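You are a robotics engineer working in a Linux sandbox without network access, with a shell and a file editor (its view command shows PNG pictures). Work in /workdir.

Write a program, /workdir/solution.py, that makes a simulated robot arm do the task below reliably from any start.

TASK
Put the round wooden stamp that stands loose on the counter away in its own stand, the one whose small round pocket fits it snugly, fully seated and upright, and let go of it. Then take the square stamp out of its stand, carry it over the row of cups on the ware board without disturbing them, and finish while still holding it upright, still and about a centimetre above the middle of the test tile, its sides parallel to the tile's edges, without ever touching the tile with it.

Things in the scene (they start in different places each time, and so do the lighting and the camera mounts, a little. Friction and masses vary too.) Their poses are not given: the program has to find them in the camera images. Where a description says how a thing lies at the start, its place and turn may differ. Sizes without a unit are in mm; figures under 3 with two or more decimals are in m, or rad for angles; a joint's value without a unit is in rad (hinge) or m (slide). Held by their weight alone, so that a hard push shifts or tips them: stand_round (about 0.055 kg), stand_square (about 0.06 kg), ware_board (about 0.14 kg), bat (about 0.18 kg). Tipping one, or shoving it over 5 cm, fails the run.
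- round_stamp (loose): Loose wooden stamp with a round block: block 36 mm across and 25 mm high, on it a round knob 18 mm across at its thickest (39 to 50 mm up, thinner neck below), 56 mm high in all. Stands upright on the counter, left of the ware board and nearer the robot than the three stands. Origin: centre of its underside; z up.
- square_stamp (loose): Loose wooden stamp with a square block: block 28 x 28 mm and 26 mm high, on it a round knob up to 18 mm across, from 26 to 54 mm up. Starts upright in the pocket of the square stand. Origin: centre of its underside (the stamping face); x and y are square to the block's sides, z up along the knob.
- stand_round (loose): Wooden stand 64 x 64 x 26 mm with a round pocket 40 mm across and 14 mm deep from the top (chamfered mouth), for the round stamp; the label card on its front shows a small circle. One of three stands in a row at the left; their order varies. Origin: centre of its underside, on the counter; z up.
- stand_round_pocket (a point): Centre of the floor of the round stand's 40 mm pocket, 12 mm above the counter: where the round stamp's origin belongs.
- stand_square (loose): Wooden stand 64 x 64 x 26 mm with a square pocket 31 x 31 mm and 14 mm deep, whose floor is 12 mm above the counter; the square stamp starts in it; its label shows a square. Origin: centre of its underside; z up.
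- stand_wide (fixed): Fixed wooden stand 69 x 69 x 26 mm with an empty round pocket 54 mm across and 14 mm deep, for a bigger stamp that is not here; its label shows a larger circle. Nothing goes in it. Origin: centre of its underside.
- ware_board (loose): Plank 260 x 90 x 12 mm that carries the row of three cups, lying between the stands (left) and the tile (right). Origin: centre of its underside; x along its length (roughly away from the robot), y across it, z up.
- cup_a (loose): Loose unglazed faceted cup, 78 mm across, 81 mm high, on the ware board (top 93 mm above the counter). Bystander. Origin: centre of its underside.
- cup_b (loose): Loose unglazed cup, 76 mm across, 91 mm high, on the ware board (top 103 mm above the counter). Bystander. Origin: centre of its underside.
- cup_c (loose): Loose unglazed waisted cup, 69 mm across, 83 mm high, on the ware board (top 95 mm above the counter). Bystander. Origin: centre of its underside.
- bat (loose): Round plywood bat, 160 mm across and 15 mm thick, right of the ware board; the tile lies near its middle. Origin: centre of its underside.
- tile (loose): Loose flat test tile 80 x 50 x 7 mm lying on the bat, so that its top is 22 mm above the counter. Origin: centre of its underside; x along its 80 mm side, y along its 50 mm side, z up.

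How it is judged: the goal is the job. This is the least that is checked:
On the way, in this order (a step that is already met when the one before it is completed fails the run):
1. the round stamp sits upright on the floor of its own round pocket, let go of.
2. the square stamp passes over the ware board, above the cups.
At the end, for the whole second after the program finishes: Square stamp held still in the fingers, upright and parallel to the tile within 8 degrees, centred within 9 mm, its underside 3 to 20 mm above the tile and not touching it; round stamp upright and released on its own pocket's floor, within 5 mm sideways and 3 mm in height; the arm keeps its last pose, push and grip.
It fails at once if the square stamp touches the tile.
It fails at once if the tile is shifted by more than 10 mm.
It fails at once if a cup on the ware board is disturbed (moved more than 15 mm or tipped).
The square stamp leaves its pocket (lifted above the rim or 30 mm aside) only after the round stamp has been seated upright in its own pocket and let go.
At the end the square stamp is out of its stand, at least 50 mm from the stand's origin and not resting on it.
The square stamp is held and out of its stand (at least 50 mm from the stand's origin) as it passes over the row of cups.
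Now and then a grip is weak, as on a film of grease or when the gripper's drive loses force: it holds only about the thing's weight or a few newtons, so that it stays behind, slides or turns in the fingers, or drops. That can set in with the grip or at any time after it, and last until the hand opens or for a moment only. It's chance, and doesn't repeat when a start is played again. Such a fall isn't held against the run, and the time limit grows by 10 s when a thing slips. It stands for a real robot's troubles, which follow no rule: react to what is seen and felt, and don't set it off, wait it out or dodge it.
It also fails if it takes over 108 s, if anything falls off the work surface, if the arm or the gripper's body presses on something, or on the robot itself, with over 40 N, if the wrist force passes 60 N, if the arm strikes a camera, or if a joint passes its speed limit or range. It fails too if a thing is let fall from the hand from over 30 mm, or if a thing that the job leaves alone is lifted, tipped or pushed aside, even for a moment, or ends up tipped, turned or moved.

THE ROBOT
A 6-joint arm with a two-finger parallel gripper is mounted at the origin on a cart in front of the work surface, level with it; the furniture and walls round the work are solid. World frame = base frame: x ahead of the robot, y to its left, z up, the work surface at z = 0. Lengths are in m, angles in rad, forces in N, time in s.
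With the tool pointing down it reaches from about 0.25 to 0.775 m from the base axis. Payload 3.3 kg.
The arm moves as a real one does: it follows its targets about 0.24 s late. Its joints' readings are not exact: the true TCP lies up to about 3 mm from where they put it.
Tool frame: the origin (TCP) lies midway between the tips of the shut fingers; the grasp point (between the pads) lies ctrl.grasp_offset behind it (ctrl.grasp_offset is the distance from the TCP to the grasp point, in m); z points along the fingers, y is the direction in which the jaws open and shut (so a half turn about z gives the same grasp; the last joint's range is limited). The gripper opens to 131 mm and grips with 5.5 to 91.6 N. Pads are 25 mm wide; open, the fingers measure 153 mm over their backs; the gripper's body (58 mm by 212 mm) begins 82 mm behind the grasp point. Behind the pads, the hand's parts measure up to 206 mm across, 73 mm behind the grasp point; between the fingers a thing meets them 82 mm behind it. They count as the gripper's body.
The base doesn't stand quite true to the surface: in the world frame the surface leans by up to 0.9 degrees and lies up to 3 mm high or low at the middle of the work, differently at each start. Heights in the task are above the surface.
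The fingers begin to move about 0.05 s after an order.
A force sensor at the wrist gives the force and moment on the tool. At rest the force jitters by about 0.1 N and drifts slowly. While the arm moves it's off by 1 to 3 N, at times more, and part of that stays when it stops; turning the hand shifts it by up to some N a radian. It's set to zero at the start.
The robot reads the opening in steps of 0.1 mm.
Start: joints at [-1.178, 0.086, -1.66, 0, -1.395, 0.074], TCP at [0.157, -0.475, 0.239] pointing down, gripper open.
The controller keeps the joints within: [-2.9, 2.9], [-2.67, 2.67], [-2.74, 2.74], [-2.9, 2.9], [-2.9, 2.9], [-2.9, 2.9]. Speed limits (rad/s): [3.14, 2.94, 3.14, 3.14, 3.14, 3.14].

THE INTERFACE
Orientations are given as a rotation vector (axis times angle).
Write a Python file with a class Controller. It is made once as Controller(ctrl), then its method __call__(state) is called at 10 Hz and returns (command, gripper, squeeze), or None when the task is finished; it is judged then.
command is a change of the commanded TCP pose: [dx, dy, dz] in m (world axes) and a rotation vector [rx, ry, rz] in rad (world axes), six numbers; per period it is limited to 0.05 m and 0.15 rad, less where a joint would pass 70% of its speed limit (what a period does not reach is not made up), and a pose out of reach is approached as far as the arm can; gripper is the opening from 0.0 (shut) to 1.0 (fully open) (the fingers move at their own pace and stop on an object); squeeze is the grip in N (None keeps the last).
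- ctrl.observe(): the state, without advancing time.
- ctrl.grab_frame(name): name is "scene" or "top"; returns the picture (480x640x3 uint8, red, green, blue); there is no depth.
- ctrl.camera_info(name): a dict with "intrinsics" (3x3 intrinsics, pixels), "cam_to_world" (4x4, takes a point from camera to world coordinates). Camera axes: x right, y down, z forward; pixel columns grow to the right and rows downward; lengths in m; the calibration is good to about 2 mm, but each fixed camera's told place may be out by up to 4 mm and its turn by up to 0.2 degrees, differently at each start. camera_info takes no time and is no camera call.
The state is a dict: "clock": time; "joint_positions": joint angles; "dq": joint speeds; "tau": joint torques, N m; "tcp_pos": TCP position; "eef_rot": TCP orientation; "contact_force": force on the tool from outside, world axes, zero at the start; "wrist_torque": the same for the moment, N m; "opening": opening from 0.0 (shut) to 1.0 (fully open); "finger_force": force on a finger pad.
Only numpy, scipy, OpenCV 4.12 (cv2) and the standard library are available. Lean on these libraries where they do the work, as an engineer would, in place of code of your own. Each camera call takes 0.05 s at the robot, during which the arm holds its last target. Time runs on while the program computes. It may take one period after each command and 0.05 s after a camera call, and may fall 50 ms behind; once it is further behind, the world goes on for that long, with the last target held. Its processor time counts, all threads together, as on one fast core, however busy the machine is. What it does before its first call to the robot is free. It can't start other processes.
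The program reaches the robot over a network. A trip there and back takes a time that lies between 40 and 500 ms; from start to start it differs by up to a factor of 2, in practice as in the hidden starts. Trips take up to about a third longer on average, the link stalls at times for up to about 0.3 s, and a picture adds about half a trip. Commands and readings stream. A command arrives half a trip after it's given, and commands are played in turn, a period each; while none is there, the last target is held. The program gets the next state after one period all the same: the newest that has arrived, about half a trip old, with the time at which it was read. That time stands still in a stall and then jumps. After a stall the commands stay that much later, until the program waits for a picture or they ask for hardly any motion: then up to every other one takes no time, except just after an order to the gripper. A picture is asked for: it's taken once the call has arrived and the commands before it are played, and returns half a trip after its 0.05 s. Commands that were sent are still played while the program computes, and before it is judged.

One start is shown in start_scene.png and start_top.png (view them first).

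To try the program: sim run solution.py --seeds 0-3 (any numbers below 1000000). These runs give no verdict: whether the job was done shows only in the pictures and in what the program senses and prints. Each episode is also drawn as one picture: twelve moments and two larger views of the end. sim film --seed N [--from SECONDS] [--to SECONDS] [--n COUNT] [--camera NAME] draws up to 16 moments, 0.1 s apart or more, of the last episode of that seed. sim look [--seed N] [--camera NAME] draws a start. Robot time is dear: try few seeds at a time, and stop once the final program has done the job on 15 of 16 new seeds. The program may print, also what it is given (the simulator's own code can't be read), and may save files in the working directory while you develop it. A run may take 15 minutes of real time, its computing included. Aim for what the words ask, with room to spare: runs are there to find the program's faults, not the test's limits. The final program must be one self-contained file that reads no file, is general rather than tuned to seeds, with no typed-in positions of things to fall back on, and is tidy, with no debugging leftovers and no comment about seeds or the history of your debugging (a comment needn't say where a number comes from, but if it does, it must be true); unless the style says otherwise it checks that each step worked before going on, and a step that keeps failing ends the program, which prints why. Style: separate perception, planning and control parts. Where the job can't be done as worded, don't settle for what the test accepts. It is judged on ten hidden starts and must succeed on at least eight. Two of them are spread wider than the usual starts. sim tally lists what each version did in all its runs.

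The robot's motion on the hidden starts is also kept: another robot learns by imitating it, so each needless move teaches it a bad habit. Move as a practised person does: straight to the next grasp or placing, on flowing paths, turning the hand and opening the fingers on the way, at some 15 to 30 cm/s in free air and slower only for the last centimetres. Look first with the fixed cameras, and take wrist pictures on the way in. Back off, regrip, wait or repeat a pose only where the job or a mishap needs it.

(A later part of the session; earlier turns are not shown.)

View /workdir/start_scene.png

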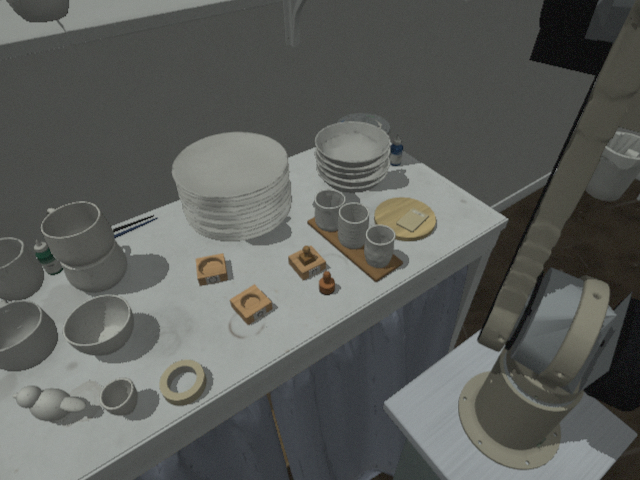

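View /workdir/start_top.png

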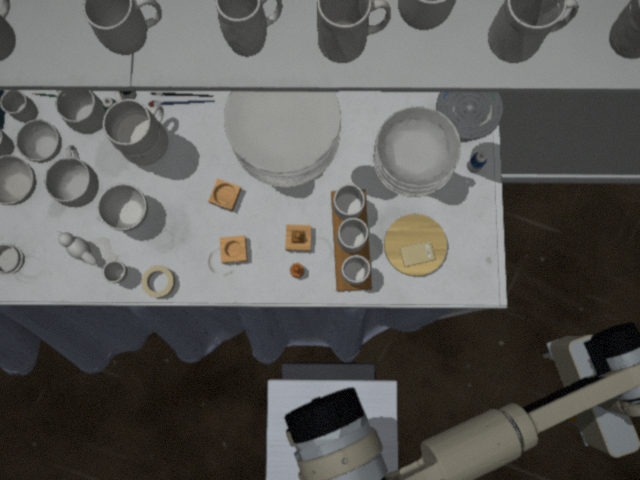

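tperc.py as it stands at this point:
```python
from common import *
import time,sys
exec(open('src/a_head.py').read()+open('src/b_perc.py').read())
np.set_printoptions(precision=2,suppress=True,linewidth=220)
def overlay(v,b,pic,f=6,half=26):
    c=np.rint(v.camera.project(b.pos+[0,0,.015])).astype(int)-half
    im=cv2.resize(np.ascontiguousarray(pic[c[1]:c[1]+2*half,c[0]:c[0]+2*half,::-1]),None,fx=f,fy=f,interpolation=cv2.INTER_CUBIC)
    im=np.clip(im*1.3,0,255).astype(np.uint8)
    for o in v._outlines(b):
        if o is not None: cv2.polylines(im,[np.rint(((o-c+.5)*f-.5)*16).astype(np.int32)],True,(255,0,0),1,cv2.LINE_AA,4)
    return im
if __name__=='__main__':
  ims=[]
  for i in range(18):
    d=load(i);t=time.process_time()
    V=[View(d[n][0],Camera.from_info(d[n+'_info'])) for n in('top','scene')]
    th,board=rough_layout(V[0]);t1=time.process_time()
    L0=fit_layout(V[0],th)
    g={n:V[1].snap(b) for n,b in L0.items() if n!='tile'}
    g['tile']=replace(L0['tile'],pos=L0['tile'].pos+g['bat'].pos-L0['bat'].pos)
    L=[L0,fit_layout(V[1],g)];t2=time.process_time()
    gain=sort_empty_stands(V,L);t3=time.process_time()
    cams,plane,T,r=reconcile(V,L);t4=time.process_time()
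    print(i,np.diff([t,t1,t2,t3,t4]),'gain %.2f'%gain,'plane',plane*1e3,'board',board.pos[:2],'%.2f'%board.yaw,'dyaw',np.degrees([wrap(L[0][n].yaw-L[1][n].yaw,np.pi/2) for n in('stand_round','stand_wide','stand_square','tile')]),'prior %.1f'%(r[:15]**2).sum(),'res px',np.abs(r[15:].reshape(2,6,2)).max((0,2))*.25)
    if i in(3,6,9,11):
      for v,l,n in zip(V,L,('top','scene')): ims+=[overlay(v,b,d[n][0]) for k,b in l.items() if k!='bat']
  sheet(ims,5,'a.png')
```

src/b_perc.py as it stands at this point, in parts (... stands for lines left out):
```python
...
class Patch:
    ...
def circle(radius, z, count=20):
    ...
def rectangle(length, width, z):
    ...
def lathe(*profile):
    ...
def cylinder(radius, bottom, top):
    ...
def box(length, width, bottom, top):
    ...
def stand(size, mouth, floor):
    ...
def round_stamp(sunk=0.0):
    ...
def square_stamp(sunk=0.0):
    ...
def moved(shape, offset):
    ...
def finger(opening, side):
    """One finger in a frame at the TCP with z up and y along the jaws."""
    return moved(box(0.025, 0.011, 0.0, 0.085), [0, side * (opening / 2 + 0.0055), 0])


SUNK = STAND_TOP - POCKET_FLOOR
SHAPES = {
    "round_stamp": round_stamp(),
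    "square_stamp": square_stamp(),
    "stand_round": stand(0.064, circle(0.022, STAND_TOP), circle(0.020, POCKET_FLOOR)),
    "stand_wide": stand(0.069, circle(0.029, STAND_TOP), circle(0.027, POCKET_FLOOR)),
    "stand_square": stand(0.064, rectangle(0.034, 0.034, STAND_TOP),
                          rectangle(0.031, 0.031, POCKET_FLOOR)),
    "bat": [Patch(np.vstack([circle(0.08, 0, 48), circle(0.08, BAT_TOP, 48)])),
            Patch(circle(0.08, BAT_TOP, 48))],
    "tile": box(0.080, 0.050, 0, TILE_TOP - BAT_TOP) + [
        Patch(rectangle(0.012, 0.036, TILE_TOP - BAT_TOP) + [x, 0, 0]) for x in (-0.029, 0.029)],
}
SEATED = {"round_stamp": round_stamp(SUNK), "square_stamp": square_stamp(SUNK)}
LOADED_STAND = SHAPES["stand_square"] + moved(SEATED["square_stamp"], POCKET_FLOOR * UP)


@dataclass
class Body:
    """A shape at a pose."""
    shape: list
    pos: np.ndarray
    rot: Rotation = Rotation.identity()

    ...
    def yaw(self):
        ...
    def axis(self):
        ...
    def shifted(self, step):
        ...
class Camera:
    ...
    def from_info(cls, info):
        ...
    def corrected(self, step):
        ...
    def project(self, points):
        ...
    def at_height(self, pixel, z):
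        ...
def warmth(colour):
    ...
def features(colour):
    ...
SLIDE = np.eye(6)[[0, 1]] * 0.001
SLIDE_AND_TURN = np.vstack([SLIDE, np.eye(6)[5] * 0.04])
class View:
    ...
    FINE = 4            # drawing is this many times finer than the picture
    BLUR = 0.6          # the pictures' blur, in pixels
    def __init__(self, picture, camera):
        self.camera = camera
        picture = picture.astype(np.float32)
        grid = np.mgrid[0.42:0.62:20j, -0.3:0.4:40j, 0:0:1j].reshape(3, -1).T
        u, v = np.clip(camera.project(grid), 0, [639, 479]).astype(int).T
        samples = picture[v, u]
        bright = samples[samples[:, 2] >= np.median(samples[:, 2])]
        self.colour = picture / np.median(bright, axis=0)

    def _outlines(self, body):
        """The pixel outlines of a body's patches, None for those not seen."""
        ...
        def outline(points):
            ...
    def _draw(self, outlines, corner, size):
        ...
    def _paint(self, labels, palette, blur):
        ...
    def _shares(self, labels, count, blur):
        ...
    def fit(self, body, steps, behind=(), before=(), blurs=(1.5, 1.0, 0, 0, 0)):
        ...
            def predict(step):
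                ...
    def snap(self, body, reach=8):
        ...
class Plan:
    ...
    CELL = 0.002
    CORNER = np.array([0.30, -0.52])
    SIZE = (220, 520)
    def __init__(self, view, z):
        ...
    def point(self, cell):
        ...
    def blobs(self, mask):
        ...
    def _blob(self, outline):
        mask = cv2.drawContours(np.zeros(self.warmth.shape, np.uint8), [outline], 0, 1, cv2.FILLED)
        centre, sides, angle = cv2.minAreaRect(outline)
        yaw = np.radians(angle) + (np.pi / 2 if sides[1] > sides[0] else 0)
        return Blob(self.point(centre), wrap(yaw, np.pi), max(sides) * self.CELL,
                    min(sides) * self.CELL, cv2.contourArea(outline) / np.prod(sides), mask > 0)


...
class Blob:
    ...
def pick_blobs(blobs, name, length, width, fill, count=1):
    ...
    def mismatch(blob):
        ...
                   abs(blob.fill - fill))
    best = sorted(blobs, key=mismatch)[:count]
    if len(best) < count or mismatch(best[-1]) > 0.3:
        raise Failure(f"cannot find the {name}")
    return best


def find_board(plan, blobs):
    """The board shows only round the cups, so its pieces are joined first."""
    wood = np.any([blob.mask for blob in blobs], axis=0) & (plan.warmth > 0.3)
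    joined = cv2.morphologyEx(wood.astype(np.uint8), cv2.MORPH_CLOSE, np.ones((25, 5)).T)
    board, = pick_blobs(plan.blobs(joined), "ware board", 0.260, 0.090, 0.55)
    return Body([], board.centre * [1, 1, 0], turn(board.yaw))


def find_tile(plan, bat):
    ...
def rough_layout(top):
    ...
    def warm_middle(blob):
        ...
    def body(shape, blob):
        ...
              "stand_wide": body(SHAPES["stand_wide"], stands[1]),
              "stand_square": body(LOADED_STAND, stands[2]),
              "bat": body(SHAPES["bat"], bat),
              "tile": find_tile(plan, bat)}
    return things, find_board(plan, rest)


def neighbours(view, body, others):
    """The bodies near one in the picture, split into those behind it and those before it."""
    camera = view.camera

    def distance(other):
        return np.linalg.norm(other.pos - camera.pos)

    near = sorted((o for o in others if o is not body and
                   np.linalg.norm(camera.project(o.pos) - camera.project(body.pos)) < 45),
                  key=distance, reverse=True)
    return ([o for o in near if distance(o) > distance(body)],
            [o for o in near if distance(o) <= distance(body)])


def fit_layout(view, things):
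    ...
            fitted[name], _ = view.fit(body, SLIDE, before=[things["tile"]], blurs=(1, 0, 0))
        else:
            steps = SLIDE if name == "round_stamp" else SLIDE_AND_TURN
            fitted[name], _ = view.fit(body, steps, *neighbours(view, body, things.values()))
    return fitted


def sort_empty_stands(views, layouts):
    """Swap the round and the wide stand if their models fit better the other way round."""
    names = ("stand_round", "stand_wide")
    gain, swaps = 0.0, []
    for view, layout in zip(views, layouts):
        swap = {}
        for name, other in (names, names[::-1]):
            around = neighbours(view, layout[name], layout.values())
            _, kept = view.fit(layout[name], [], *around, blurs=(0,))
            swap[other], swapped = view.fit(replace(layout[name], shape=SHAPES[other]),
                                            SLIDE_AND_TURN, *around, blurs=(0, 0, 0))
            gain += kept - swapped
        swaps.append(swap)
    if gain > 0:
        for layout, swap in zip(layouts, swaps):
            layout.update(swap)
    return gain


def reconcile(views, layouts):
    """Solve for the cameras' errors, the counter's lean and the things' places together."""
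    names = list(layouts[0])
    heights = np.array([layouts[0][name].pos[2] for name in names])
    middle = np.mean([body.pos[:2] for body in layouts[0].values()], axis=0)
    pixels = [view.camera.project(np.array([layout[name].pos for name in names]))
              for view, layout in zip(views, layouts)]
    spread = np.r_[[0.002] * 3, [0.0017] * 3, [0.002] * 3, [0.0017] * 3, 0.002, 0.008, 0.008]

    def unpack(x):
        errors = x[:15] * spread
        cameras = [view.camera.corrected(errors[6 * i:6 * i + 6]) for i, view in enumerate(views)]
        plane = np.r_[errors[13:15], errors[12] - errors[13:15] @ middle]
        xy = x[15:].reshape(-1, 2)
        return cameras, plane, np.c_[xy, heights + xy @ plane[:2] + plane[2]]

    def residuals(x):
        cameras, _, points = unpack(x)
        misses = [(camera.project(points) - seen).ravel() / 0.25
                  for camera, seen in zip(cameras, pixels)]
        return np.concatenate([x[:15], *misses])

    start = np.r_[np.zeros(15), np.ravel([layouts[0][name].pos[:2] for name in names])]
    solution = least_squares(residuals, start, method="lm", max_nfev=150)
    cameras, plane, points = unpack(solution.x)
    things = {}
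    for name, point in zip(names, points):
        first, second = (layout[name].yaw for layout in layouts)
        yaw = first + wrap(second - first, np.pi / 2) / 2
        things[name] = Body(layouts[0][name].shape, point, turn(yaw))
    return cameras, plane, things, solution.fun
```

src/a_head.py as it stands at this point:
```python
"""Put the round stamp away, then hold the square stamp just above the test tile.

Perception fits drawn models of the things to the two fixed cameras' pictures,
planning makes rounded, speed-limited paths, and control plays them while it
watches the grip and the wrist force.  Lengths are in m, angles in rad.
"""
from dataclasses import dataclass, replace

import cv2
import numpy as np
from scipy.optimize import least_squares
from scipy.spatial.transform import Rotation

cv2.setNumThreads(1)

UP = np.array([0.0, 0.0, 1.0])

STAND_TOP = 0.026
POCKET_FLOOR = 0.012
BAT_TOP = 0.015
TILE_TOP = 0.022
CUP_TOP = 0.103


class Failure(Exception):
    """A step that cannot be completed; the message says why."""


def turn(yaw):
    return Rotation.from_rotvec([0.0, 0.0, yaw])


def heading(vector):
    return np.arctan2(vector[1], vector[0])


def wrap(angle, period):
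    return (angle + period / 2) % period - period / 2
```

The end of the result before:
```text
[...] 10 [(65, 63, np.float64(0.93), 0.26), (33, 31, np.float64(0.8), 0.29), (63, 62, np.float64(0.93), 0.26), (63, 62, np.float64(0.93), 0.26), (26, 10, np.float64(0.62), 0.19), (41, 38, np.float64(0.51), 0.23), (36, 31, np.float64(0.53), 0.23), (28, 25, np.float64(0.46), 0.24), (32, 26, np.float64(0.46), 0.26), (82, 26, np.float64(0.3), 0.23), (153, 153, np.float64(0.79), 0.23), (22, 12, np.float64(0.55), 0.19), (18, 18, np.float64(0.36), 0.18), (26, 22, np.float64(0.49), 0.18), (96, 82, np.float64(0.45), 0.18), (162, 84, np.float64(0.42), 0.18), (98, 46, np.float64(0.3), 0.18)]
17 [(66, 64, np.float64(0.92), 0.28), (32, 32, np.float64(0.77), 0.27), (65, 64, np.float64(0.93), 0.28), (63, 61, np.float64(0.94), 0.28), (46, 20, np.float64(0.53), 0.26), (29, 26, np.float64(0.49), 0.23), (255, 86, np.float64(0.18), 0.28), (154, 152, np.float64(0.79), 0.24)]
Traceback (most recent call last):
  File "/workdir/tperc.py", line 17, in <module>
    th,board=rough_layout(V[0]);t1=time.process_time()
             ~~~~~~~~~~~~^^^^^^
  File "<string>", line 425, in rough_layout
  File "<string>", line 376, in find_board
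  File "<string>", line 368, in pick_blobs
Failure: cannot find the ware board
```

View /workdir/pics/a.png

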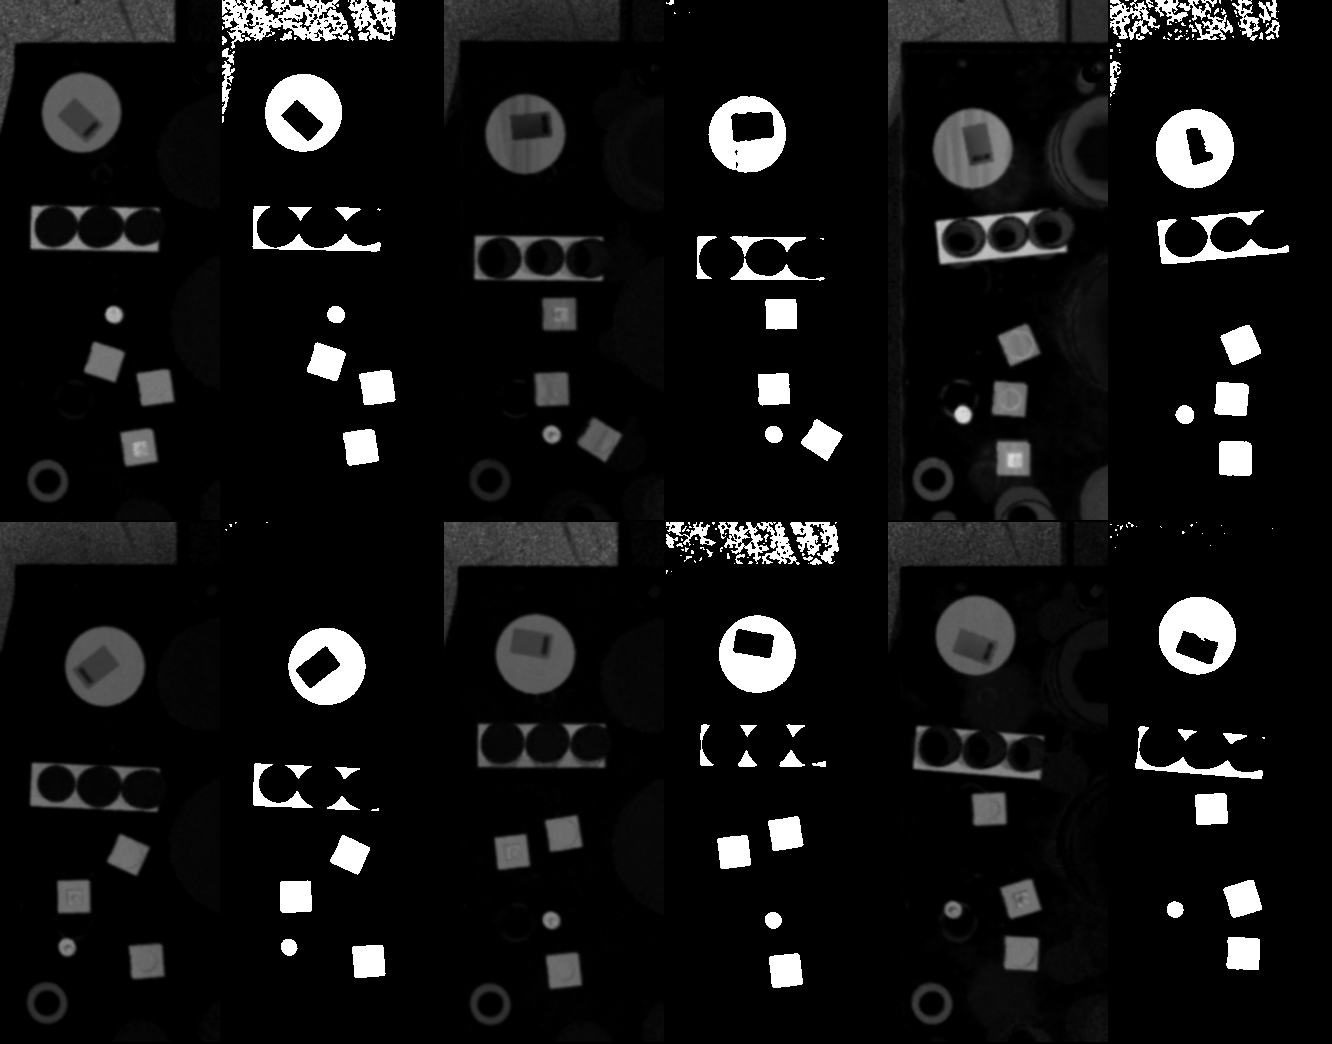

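```bash
cd /workdir; python3 - <<'E'
s=open('src/b_perc.py').read()
a=s.index("def find_board"); b=s.index("def neighbours")
s=s[:a]+'''def find_rectangle(plan, evidence, length, width, yaws):
    """The rectangle that covers the most evidence: its mean evidence, centre and yaw."""
    half = int(np.hypot(length, width) / plan.CELL / 2) + 1
    x, y, columns, rows = cv2.boundingRect((evidence > 0).astype(np.uint8))
    evidence = np.pad(evidence[y:y + rows, x:x + columns].astype(np.float32), half + 1)
    best = (0.0, (0, 0), 0.0)
    for yaw in yaws:
        template = np.zeros((2 * half + 1,) * 2, np.float32)
        corners = turn(yaw).apply(rectangle(length, width, 0))[:, :2] / plan.CELL + half
        cv2.fillConvexPoly(template, np.rint(corners).astype(np.int32), 1.0)
        _, score, _, cell = cv2.minMaxLoc(cv2.matchTemplate(evidence, template, cv2.TM_CCORR))
        best = max(best, (score / template.sum(), cell, yaw))
    score, cell, yaw = best
    return score, plan.point(np.add(cell, (x - 1, y - 1))) * [1, 1, 0], yaw


def find_board(plan, wood, left, right):
    """The board is the wood that shows round the cups, between two values of y."""
    y = plan.point(np.c_[np.zeros(len(wood)), np.arange(len(wood))])[:, 1:2]
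    evidence = wood & (y < left) & (y > right)
    score, centre, yaw = find_rectangle(plan, evidence, 0.260, 0.090, np.radians(range(-28, 29, 4)))
    if score < 0.08:
        raise Failure("cannot find the ware board")
    return Body([], centre, turn(yaw))


def find_tile(plan, bat):
    """The tile is the paler rectangle on the bat."""
    inside = cv2.erode(bat.mask.astype(np.uint8), np.ones((5, 5))) > 0
    paleness = np.clip(1 - plan.warmth / np.percentile(plan.warmth[inside], 60), 0, 0.35) * inside
    score, centre, yaw = find_rectangle(plan, paleness, 0.080, 0.050, np.radians(range(0, 180, 6)))
    if score < 0.1:
        raise Failure("cannot find the tile")
    return Body(SHAPES["tile"], centre + BAT_TOP * UP, turn(yaw))


def rough_layout(top):
    """First guesses from the top picture.  The stands are not yet told apart."""
    plan = Plan(top, 0.018)
    wood = (plan.warmth > 0.6 * top.wood) & (plan.brightness > 0.15)
    blobs = plan.blobs(wood)
    bat, = pick_blobs(blobs, "bat", 0.156, 0.156, 0.79)
    stands = pick_blobs(blobs, "three stands", 0.066, 0.064, 0.94, 3)
    stamp, = pick_blobs([blob for blob in blobs if blob.centre[1] > bat.centre[1]],
                        "round stamp", 0.035, 0.034, 0.79)
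    for blob in (bat, stamp, *stands):
        wood &= ~blob.mask

    def body(shape, blob):
        return Body(shape, blob.centre * [1, 1, 0], turn(wrap(blob.yaw, np.pi / 2)))

    things = {name: body(SHAPES["stand_round"], blob) for name, blob in zip(STANDS, stands)}
    things.update(round_stamp=body(SHAPES["round_stamp"], stamp), bat=body(SHAPES["bat"], bat),
                  tile=find_tile(plan, bat))
    return things, find_board(plan, wood, min(blob.centre[1] for blob in stands), bat.centre[1])


'''+s[b:]
a=s.index("def sort_empty_stands"); b=s.index("def reconcile")
s=s[:a]+'''def name_stands(view, things):
    """Give each stand the name and the model that fit it best."""
    fits = [[view.fit(replace(things[slot], shape=shape), SLIDE,
                      *neighbours(view, things[slot], things.values()), blurs=(1, 0, 0))
             for shape in STANDS.values()] for slot in STANDS]
    cost = np.array([[min(misfit, 1e3) for _, misfit in row] for row in fits])
    print(cost.ravel())
    slots = np.argsort(linear_sum_assignment(cost)[1])
    return {name: list(STANDS)[slot] for name, slot in zip(STANDS, slots)}


'''+s[b:]
s=s.replace('''POCKET_FLOOR * UP)
''','''POCKET_FLOOR * UP)
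STANDS = {"stand_round": SHAPES["stand_round"], "stand_wide": SHAPES["stand_wide"],
          "stand_square": LOADED_STAND}
''')
s=s.replace('''np.median(bright, axis=0)
''','''np.median(bright, axis=0)
        warm = warmth(self.colour[v, u])
        self.wood = np.median(warm[warm > 0.6 * np.percentile(warm, 96)])
''')
s=s.replace("0.42:0.62:20j, -0.3:0.4:40j","0.42:0.62:40j, -0.3:0.4:120j")
open('src/b_perc.py','w').write(s)
s=open('src/a_head.py').read().replace("import least_squares","import least_squares, linear_sum_assignment");open('src/a_head.py','w').write(s)
s=open('tperc.py').read()
a=s.index("    L0=fit");b=s.index("    cams,plane")
s=s[:a]+'''    g={n:V[1].snap(b) for n,b in th.items() if n!='tile'}
    g['tile']=replace(th['tile'],pos=th['tile'].pos+g['bat'].pos-th['bat'].pos)
    nm=name_stands(V[1],g);t2=time.process_time();gain=V[0].wood
    L=[fit_layout(v,{**l,**{n:replace(l[k],shape=STANDS[n]) for n,k in nm.items()}}) for v,l in zip(V,(th,g))];t3=time.process_time()
'''+s[b:]
open('tperc.py','w').write(s)
E
OMP_NUM_THREADS=1 python3 tperc.py
```

View /workdir/pics/a.png

```text
[0.03 0.09 0.05 0.04 0.09 0.04 0.1  0.15 0.05]
0 [0.14 0.41 0.77 0.03] gain 0.29 plane [ 3.34  5.75 -2.07] board [ 0.49 -0.06] 0.00 dyaw [-0.08  1.24 -0.3   0.23] prior 4.1 res px [0.05 0.35 0.15 0.25 0.11 0.11]
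[0.11 0.21 0.12 0.1  0.21 0.07 0.06 0.14 0.07]
1 [0.2  0.53 0.88 0.02] gain 0.30 plane [ 5.73 -0.73 -2.88] board [ 0.51 -0.05] 0.14 dyaw [-0.35  0.58 -0.25  0.06] prior 2.1 res px [0.15 0.5  0.29 0.19 0.04 0.04]
[0.14 0.19 0.09 0.06 0.14 0.08 0.12 0.22 0.15]
2 [0.13 0.33 0.68 0.01] gain 0.30 plane [ 2.03  9.14 -3.64] board [ 0.48 -0.03] -0.07 dyaw [-0.32 -0.45  0.03  0.24] prior 6.9 res px [0.42 0.65 0.13 0.06 0.11 0.09]
[0.11 0.21 0.05 0.04 0.15 0.06 0.06 0.13 0.08]
3 [0.07 0.3  0.7  0.02] gain 0.28 plane [ 4.08  0.11 -2.41] board [ 0.48 -0.06] 0.07 dyaw [0.37 1.09 0.44 0.34] prior 3.3 res px [0.17 0.49 0.21 0.2  0.18 0.16]
[0.07 0.1  0.09 0.03 0.12 0.06 0.07 0.18 0.03]
4 [0.36 0.39 0.73 0.02] gain 0.29 plane [-9.68 -7.6   6.49] board [ 0.48 -0.02] 0.00 dyaw [-0.44  0.33 -1.01 -0.88] prior 6.9 res px [0.11 0.52 0.23 0.16 0.13 0.11]
[0.09 0.18 0.1  0.13 0.29 0.07 0.06 0.17 0.09]
5 [0.28 0.36 0.71 0.03] gain 0.29 plane [ 1.61  2.46 -0.37] board [0.49 0.  ] 0.07 dyaw [ 0.26  1.46 -0.33  0.34] prior 2.5 res px [0.03 0.27 0.22 0.23 0.07 0.12]
[0.03 0.11 0.05 0.09 0.16 0.09 0.07 0.15 0.03]
6 [0.23 0.22 0.45 0.02] gain 0.23 plane [-6.08  0.49  4.22] board [ 0.49 -0.01] 0.00 dyaw [-0.07  0.75 -0.1  -0.57] prior 3.9 res px [0.11 0.44 0.11 0.19 0.06 0.03]
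[0.11 0.19 0.04 0.03 0.15 0.07 0.08 0.12 0.09]
7 [0.1  0.36 0.69 0.02] gain 0.32 plane [ 2.38  8.9  -2.2 ] board [ 0.51 -0.03] -0.07 dyaw [0.18 0.4  0.64 0.76] prior 4.7 res px [0.18 0.32 0.08 0.09 0.07 0.18]
[0.05 0.1  0.06 0.03 0.1  0.05 0.11 0.17 0.05]
8 [0.24 0.35 0.64 0.02] gain 0.31 plane [-0.52 -4.13  1.44] board [ 0.53 -0.05] -0.07 dyaw [-0.66  0.2  -0.47 -0.27] prior 2.7 res px [0.08 0.28 0.11 0.08 0.16 0.04]
Traceback (most recent call last):
  File "/workdir/tperc.py", line 17, in <module>
    th,board=rough_layout(V[0]);t1=time.process_time()
             ~~~~~~~~~~~~^^^^^^
  File "<string>", line 429, in rough_layout
  File "<string>", line 408, in find_tile
Failure: cannot find the tile
```

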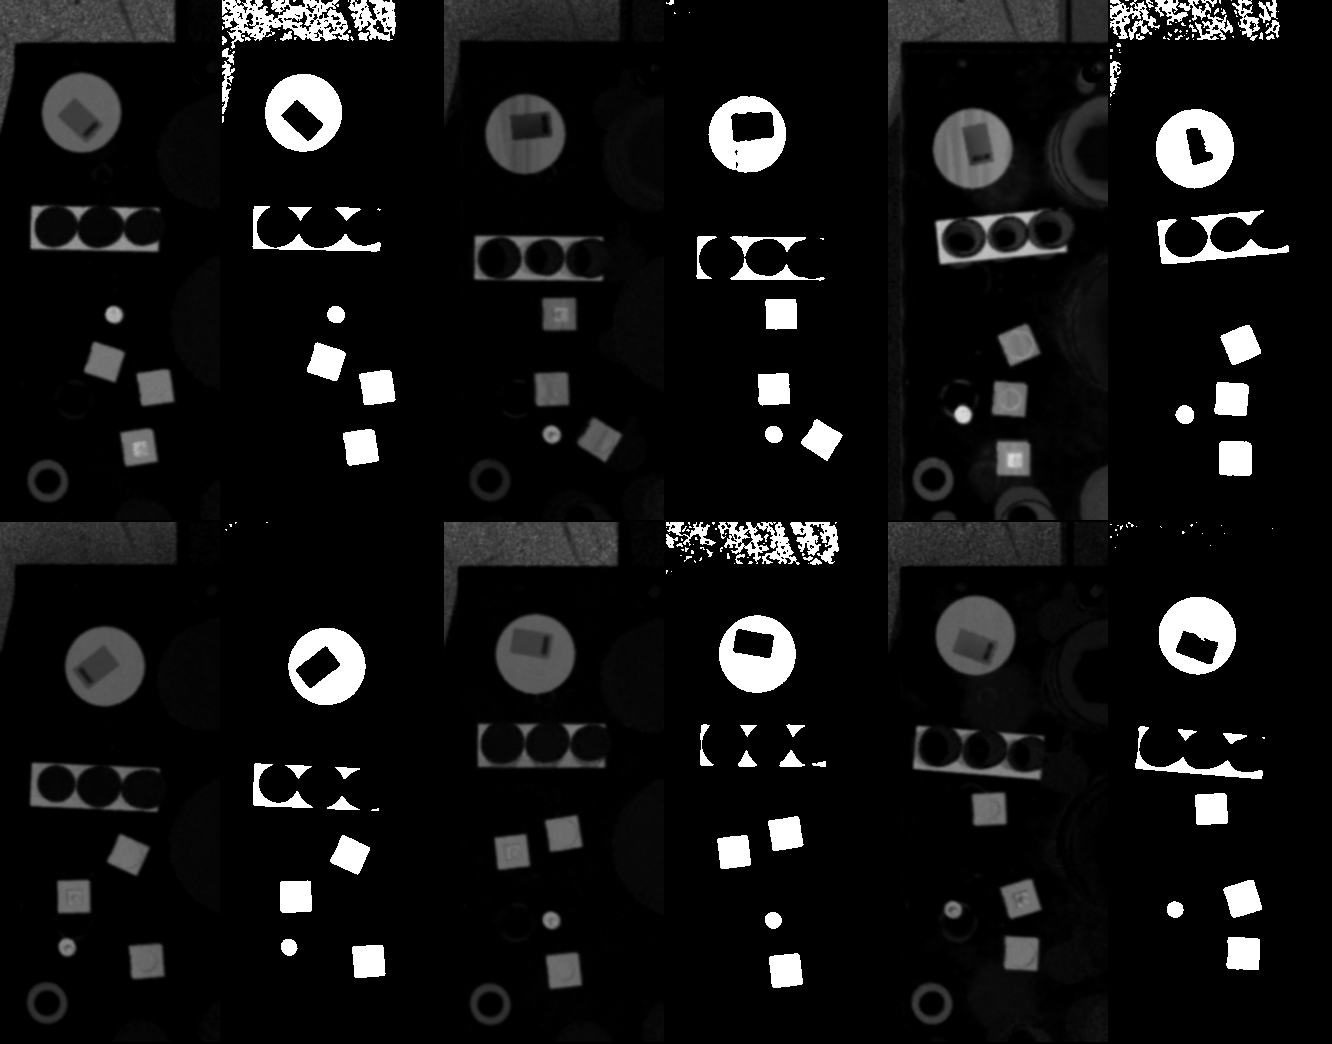

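```bash
cd /workdir; python3 - <<'E'
from tperc import *
d=load(9);v=View(d['top'][0],Camera.from_info(d['top_info']));p=Plan(v,.018);print(v.wood)
for b in p.blobs((p.warmth>.6*v.wood)&(p.brightness>.15)): print(b.centre,round(b.length*1e3),round(b.width*1e3),round(b.fill,2),np.percentile(p.warmth[b.mask],[10,50,90]))
E
sed -i 's/0.6 \* top.wood/0.5 * top.wood/; s/np.uint8), \[outline\], 0, 1, cv2.FILLED)/np.uint8), [outline], 0, 1, cv2.FILLED)/; s/inside = cv2.erode(bat.mask.astype(np.uint8), np.ones((5, 5))) > 0/cells = np.moveaxis(np.indices(bat.mask.shape)[::-1], 0, -1)\n    inside = np.linalg.norm(plan.point(cells) - bat.centre, axis=-1) < 0.072/' src/b_perc.py;  OMP_NUM_THREADS=1 python3 tperc.py | tail -18
```

View /workdir/pics/a.png

```text
0.3157556
[0.6  0.39 0.02] 65 65 0.93 [0.26 0.32 0.34]
[0.5  0.32 0.02] 35 33 0.79 [0.25 0.46 0.5 ]
[0.64 0.3  0.02] 67 63 0.91 [0.26 0.33 0.41]
[0.51 0.21 0.02] 65 64 0.92 [0.25 0.31 0.33]
[ 0.61 -0.06  0.02] 37 30 0.46 [0.21 0.32 0.38]
[ 0.52 -0.06  0.02] 48 23 0.47 [0.22 0.32 0.38]
[ 0.55 -0.02  0.02] 255 87 0.18 [0.22 0.34 0.39]
[ 0.42 -0.29  0.02] 66 11 0.49 [0.19 0.2  0.2 ]
[ 0.51 -0.29  0.02] 154 111 0.51 [0.2  0.22 0.23]
[ 0.31 -0.37  0.02] 72 26 0.25 [0.19 0.2  0.21]
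[ 0.3  -0.42  0.02] 22 10 0.4 [0.19 0.2  0.22]
[ 0.54 -0.45  0.02] 20 10 0.45 [0.19 0.2  0.2 ]
[ 0.51 -0.45  0.02] 41 10 0.38 [0.19 0.2  0.21]
[ 0.36 -0.45  0.02] 14 11 0.61 [0.19 0.2  0.22]
[ 0.34 -0.46  0.02] 31 24 0.29 [0.19 0.2  0.22]
[ 0.5  -0.47  0.02] 27 16 0.36 [0.19 0.2  0.22]
[ 0.38 -0.47  0.02] 26 16 0.29 [0.19 0.2  0.21]
[ 0.54 -0.48  0.02] 23 20 0.4 [0.19 0.2  0.22]
[ 0.42 -0.49  0.02] 33 18 0.35 [0.19 0.2  0.22]
[ 0.61 -0.48  0.02] 85 77 0.31 [0.19 0.2  0.22]
[ 0.52 -0.51  0.02] 26 14 0.47 [0.19 0.2  0.21]
[ 0.47 -0.49  0.02] 68 44 0.34 [0.19 0.2  0.22]
[ 0.43 -0.5   0.02] 68 32 0.23 [0.19 0.2  0.23]
[ 0.37 -0.51  0.02] 45 35 0.31 [0.19 0.2  0.22]
[ 0.32 -0.49  0.02] 62 44 0.4 [0.19 0.2  0.22]
[0.09 0.16 0.12 0.12 0.2  0.14 0.17 0.27 0.11]
9 [0.29 0.39 0.76 0.02] gain 0.32 plane [-4.53 -6.88  2.63] board [ 0.54 -0.02] 0.07 dyaw [ 0.25 -1.06  0.15 -0.25] prior 4.8 res px [0.1  0.17 0.05 0.15 0.1  0.07]
[0.06 0.12 0.03 0.04 0.08 0.06 0.03 0.1  0.05]
10 [0.28 0.4  0.68 0.01] gain 0.23 plane [-3.61  5.13  2.32] board [ 0.49 -0.08] 0.00 dyaw [ 0.28  1.3  -0.41 -0.62] prior 2.4 res px [0.08 0.31 0.19 0.19 0.14 0.09]
[0.09 0.15 0.11 0.08 0.16 0.1  0.14 0.22 0.1 ]
11 [0.19 0.2  0.44 0.01] gain 0.30 plane [-4.71 -4.98  2.35] board [ 0.48 -0.06] -0.07 dyaw [-0.14 -0.04 -0.97 -1.06] prior 1.8 res px [0.03 0.65 0.39 0.04 0.2  0.11]
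[0.09 0.15 0.11 0.05 0.19 0.08 0.12 0.25 0.07]
12 [0.22 0.22 0.46 0.01] gain 0.30 plane [ 3.39 -8.45 -0.17] board [0.5  0.02] -0.07 dyaw [ 0.18  1.1   0.19 -0.25] prior 2.6 res px [0.14 0.32 0.11 0.11 0.13 0.04]
[0.09 0.2  0.05 0.06 0.18 0.07 0.04 0.15 0.07]
13 [0.22 0.23 0.42 0.01] gain 0.23 plane [-4.04  2.19  2.53] board [0.49 0.01] 0.07 dyaw [-0.31 -1.01  0.   -0.12] prior 3.6 res px [0.15 0.45 0.15 0.08 0.09 0.13]
[0.04 0.07 0.06 0.03 0.09 0.04 0.07 0.12 0.03]
14 [0.24 0.31 0.6  0.02] gain 0.24 plane [ 4.81 -1.65 -1.84] board [0.48 0.01] -0.07 dyaw [-0.15  0.52 -0.01  0.1 ] prior 1.2 res px [0.18 0.16 0.1  0.25 0.13 0.15]
[0.14 0.23 0.07 0.05 0.16 0.08 0.09 0.15 0.11]
15 [0.23 0.33 0.65 0.02] gain 0.25 plane [-0.58 17.99 -1.04] board [ 0.48 -0.07] 0.07 dyaw [0.78 1.18 0.95 0.83] prior 6.4 res px [0.09 0.33 0.21 0.14 0.25 0.15]
[0.09 0.14 0.1  0.11 0.28 0.06 0.06 0.2  0.1 ]
16 [0.23 0.31 0.61 0.02] gain 0.27 plane [-0.45 -2.44  0.2 ] board [ 0.47 -0.01] -0.07 dyaw [0.26 1.   0.17 0.13] prior 3.7 res px [0.09 0.5  0.13 0.19 0.09 0.11]
[0.04 0.14 0.06 0.13 0.2  0.05 0.11 0.13 0.13]
17 [0.23 0.27 0.57 0.02] gain 0.26 plane [-1.77  6.89  1.25] board [ 0.48 -0.06] 0.07 dyaw [-0.52  0.48 -0.2   0.48] prior 3.5 res px [0.02 0.33 0.19 0.15 0.04 0.09]
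```

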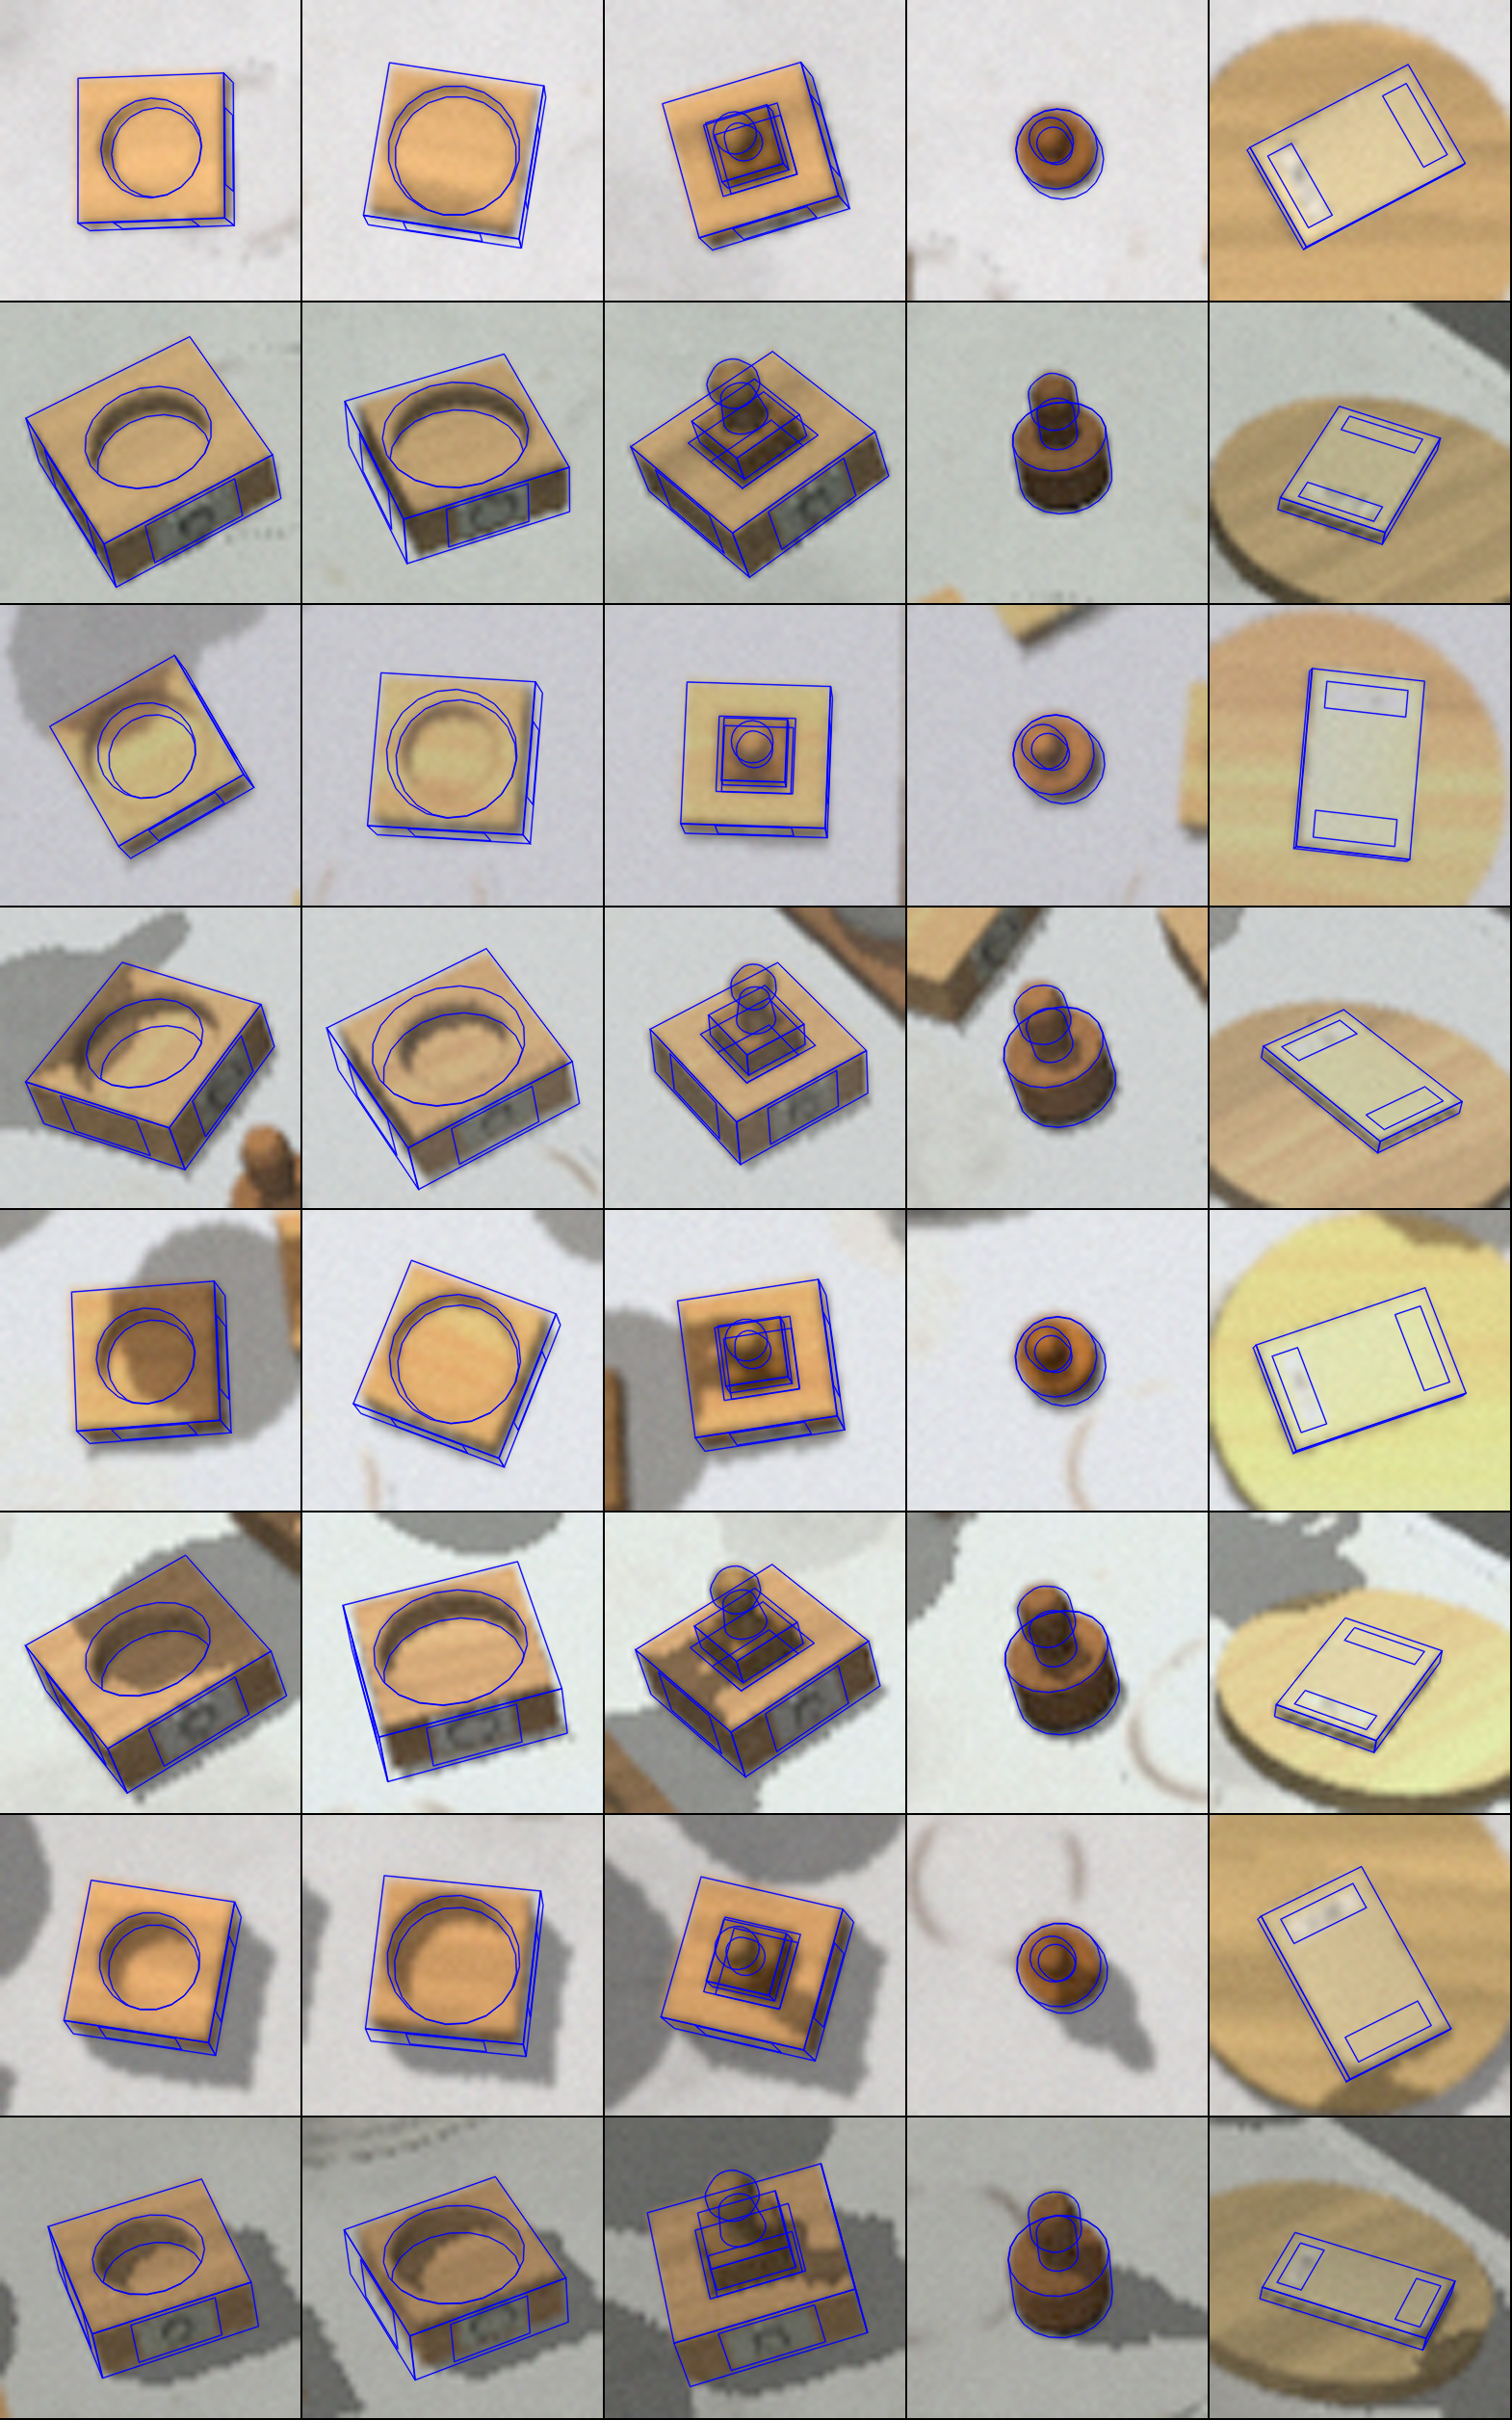

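```bash
cd /workdir; sed -i 's/stand(0.069, circle(0.029/stand(0.064, circle(0.028/; s/print(cost.ravel())/global COST; COST=cost/' src/b_perc.py; cat > tdim.py <<'E'
from tperc import *
import tperc, itertools
S=[]
for i in range(18):
    d=load(i)
    V=[View(d[n][0],Camera.from_info(d[n+'_info'])) for n in('top','scene')]
    th,board=rough_layout(V[0])
    g={n:V[1].snap(b) for n,b in th.items() if n!='tile'}
    g['tile']=replace(th['tile'],pos=th['tile'].pos+g['bat'].pos-th['bat'].pos)
    nm=name_stands(V[1],g); C=tperc.COST
    print(i,np.sort([C[[0,1,2],p].sum() for p in itertools.permutations(range(3))])[:3])
    L=[fit_layout(v,{**l,**{n:replace(l[k],shape=STANDS[n]) for n,k in nm.items()}}) for v,l in zip(V,(th,g))]
    S.append((V,L))
def ev(name,shape):
    return np.array([np.mean([V[k].fit(replace(L[k][name],shape=shape),SLIDE,blurs=(0,0))[1] for V,L in S[:12]]) for k in(0,1)])*100
T,F=STAND_TOP,POCKET_FLOOR
for sz in(.062,.063,.064,.065): print('size',sz,ev('stand_round',stand(sz,circle(.022,T),circle(.02,F))),ev('stand_wide',stand(sz,circle(.028,T),circle(.027,F))))
for m in(0,.001,.002,.003): print('mouth',m,ev('stand_round',stand(.064,circle(.02+m,T),circle(.02,F))),ev('stand_wide',stand(.064,circle(.027+m,T),circle(.027,F))),ev('stand_square',stand(.064,rectangle(.031+2*m,.031+2*m,T),rectangle(.031,.031,F))+moved(SEATED['square_stamp'],F*UP)))
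for b in(.4,.5,.6,.7,.8): View.BLUR=b;print('blur',b,ev('stand_round',STANDS['stand_round']),ev('round_stamp',SHAPES['round_stamp']))
View.BLUR=.6
for r in(.017,.0175,.018): print(r,ev('round_stamp',cylinder(r,0,.025)+round_stamp()[3:]))
E
OMP_NUM_THREADS=1 python3 tdim.py
```

```text
0 [0.09 0.13 0.17]
1 [0.21 0.25 0.27]
2 [0.26 0.28 0.32]
3 [0.12 0.17 0.21]
4 [0.08 0.14 0.16]
5 [0.19 0.24 0.28]
6 [0.14 0.18 0.2 ]
7 [0.1  0.19 0.21]
8 [0.11 0.14 0.18]
9 [0.29 0.34 0.36]
10 [0.09 0.12 0.14]
11 [0.27 0.29 0.33]
12 [0.17 0.23 0.26]
13 [0.13 0.17 0.2 ]
14 [0.09 0.12 0.14]
15 [0.17 0.23 0.27]
16 [0.17 0.24 0.25]
17 [0.17 0.22 0.27]
size 0.062 [5.23 6.22] [4.99 6.47]
size 0.063 [4.51 5.07] [4.29 5.33]
size 0.064 [4.41 4.94] [4.13 5.21]
size 0.065 [4.78 5.7 ] [4.49 6.11]
mouth 0 [4.5  4.52] [4.19 5.03] [5.18 5.87]
mouth 0.001 [4.38 4.67] [4.13 5.21] [5.11 5.86]
mouth 0.002 [4.41 4.94] [4.21 5.56] [5.1  5.91]
mouth 0.003 [4.53 5.27] [4.37 6.02] [5.09 6.02]
blur 0.4 [6.23 5.88] [14.45 15.62]
blur 0.5 [5.17 5.2 ] [12.2  14.09]
blur 0.6 [4.41 4.94] [10.57 13.23]
blur 0.7 [4.   4.94] [ 9.68 12.85]
blur 0.8 [3.83 5.08] [ 9.27 12.79]
0.017 [ 9.79 12.85]
0.0175 [ 9.3 12.1]
0.018 [10.57 13.23]
```

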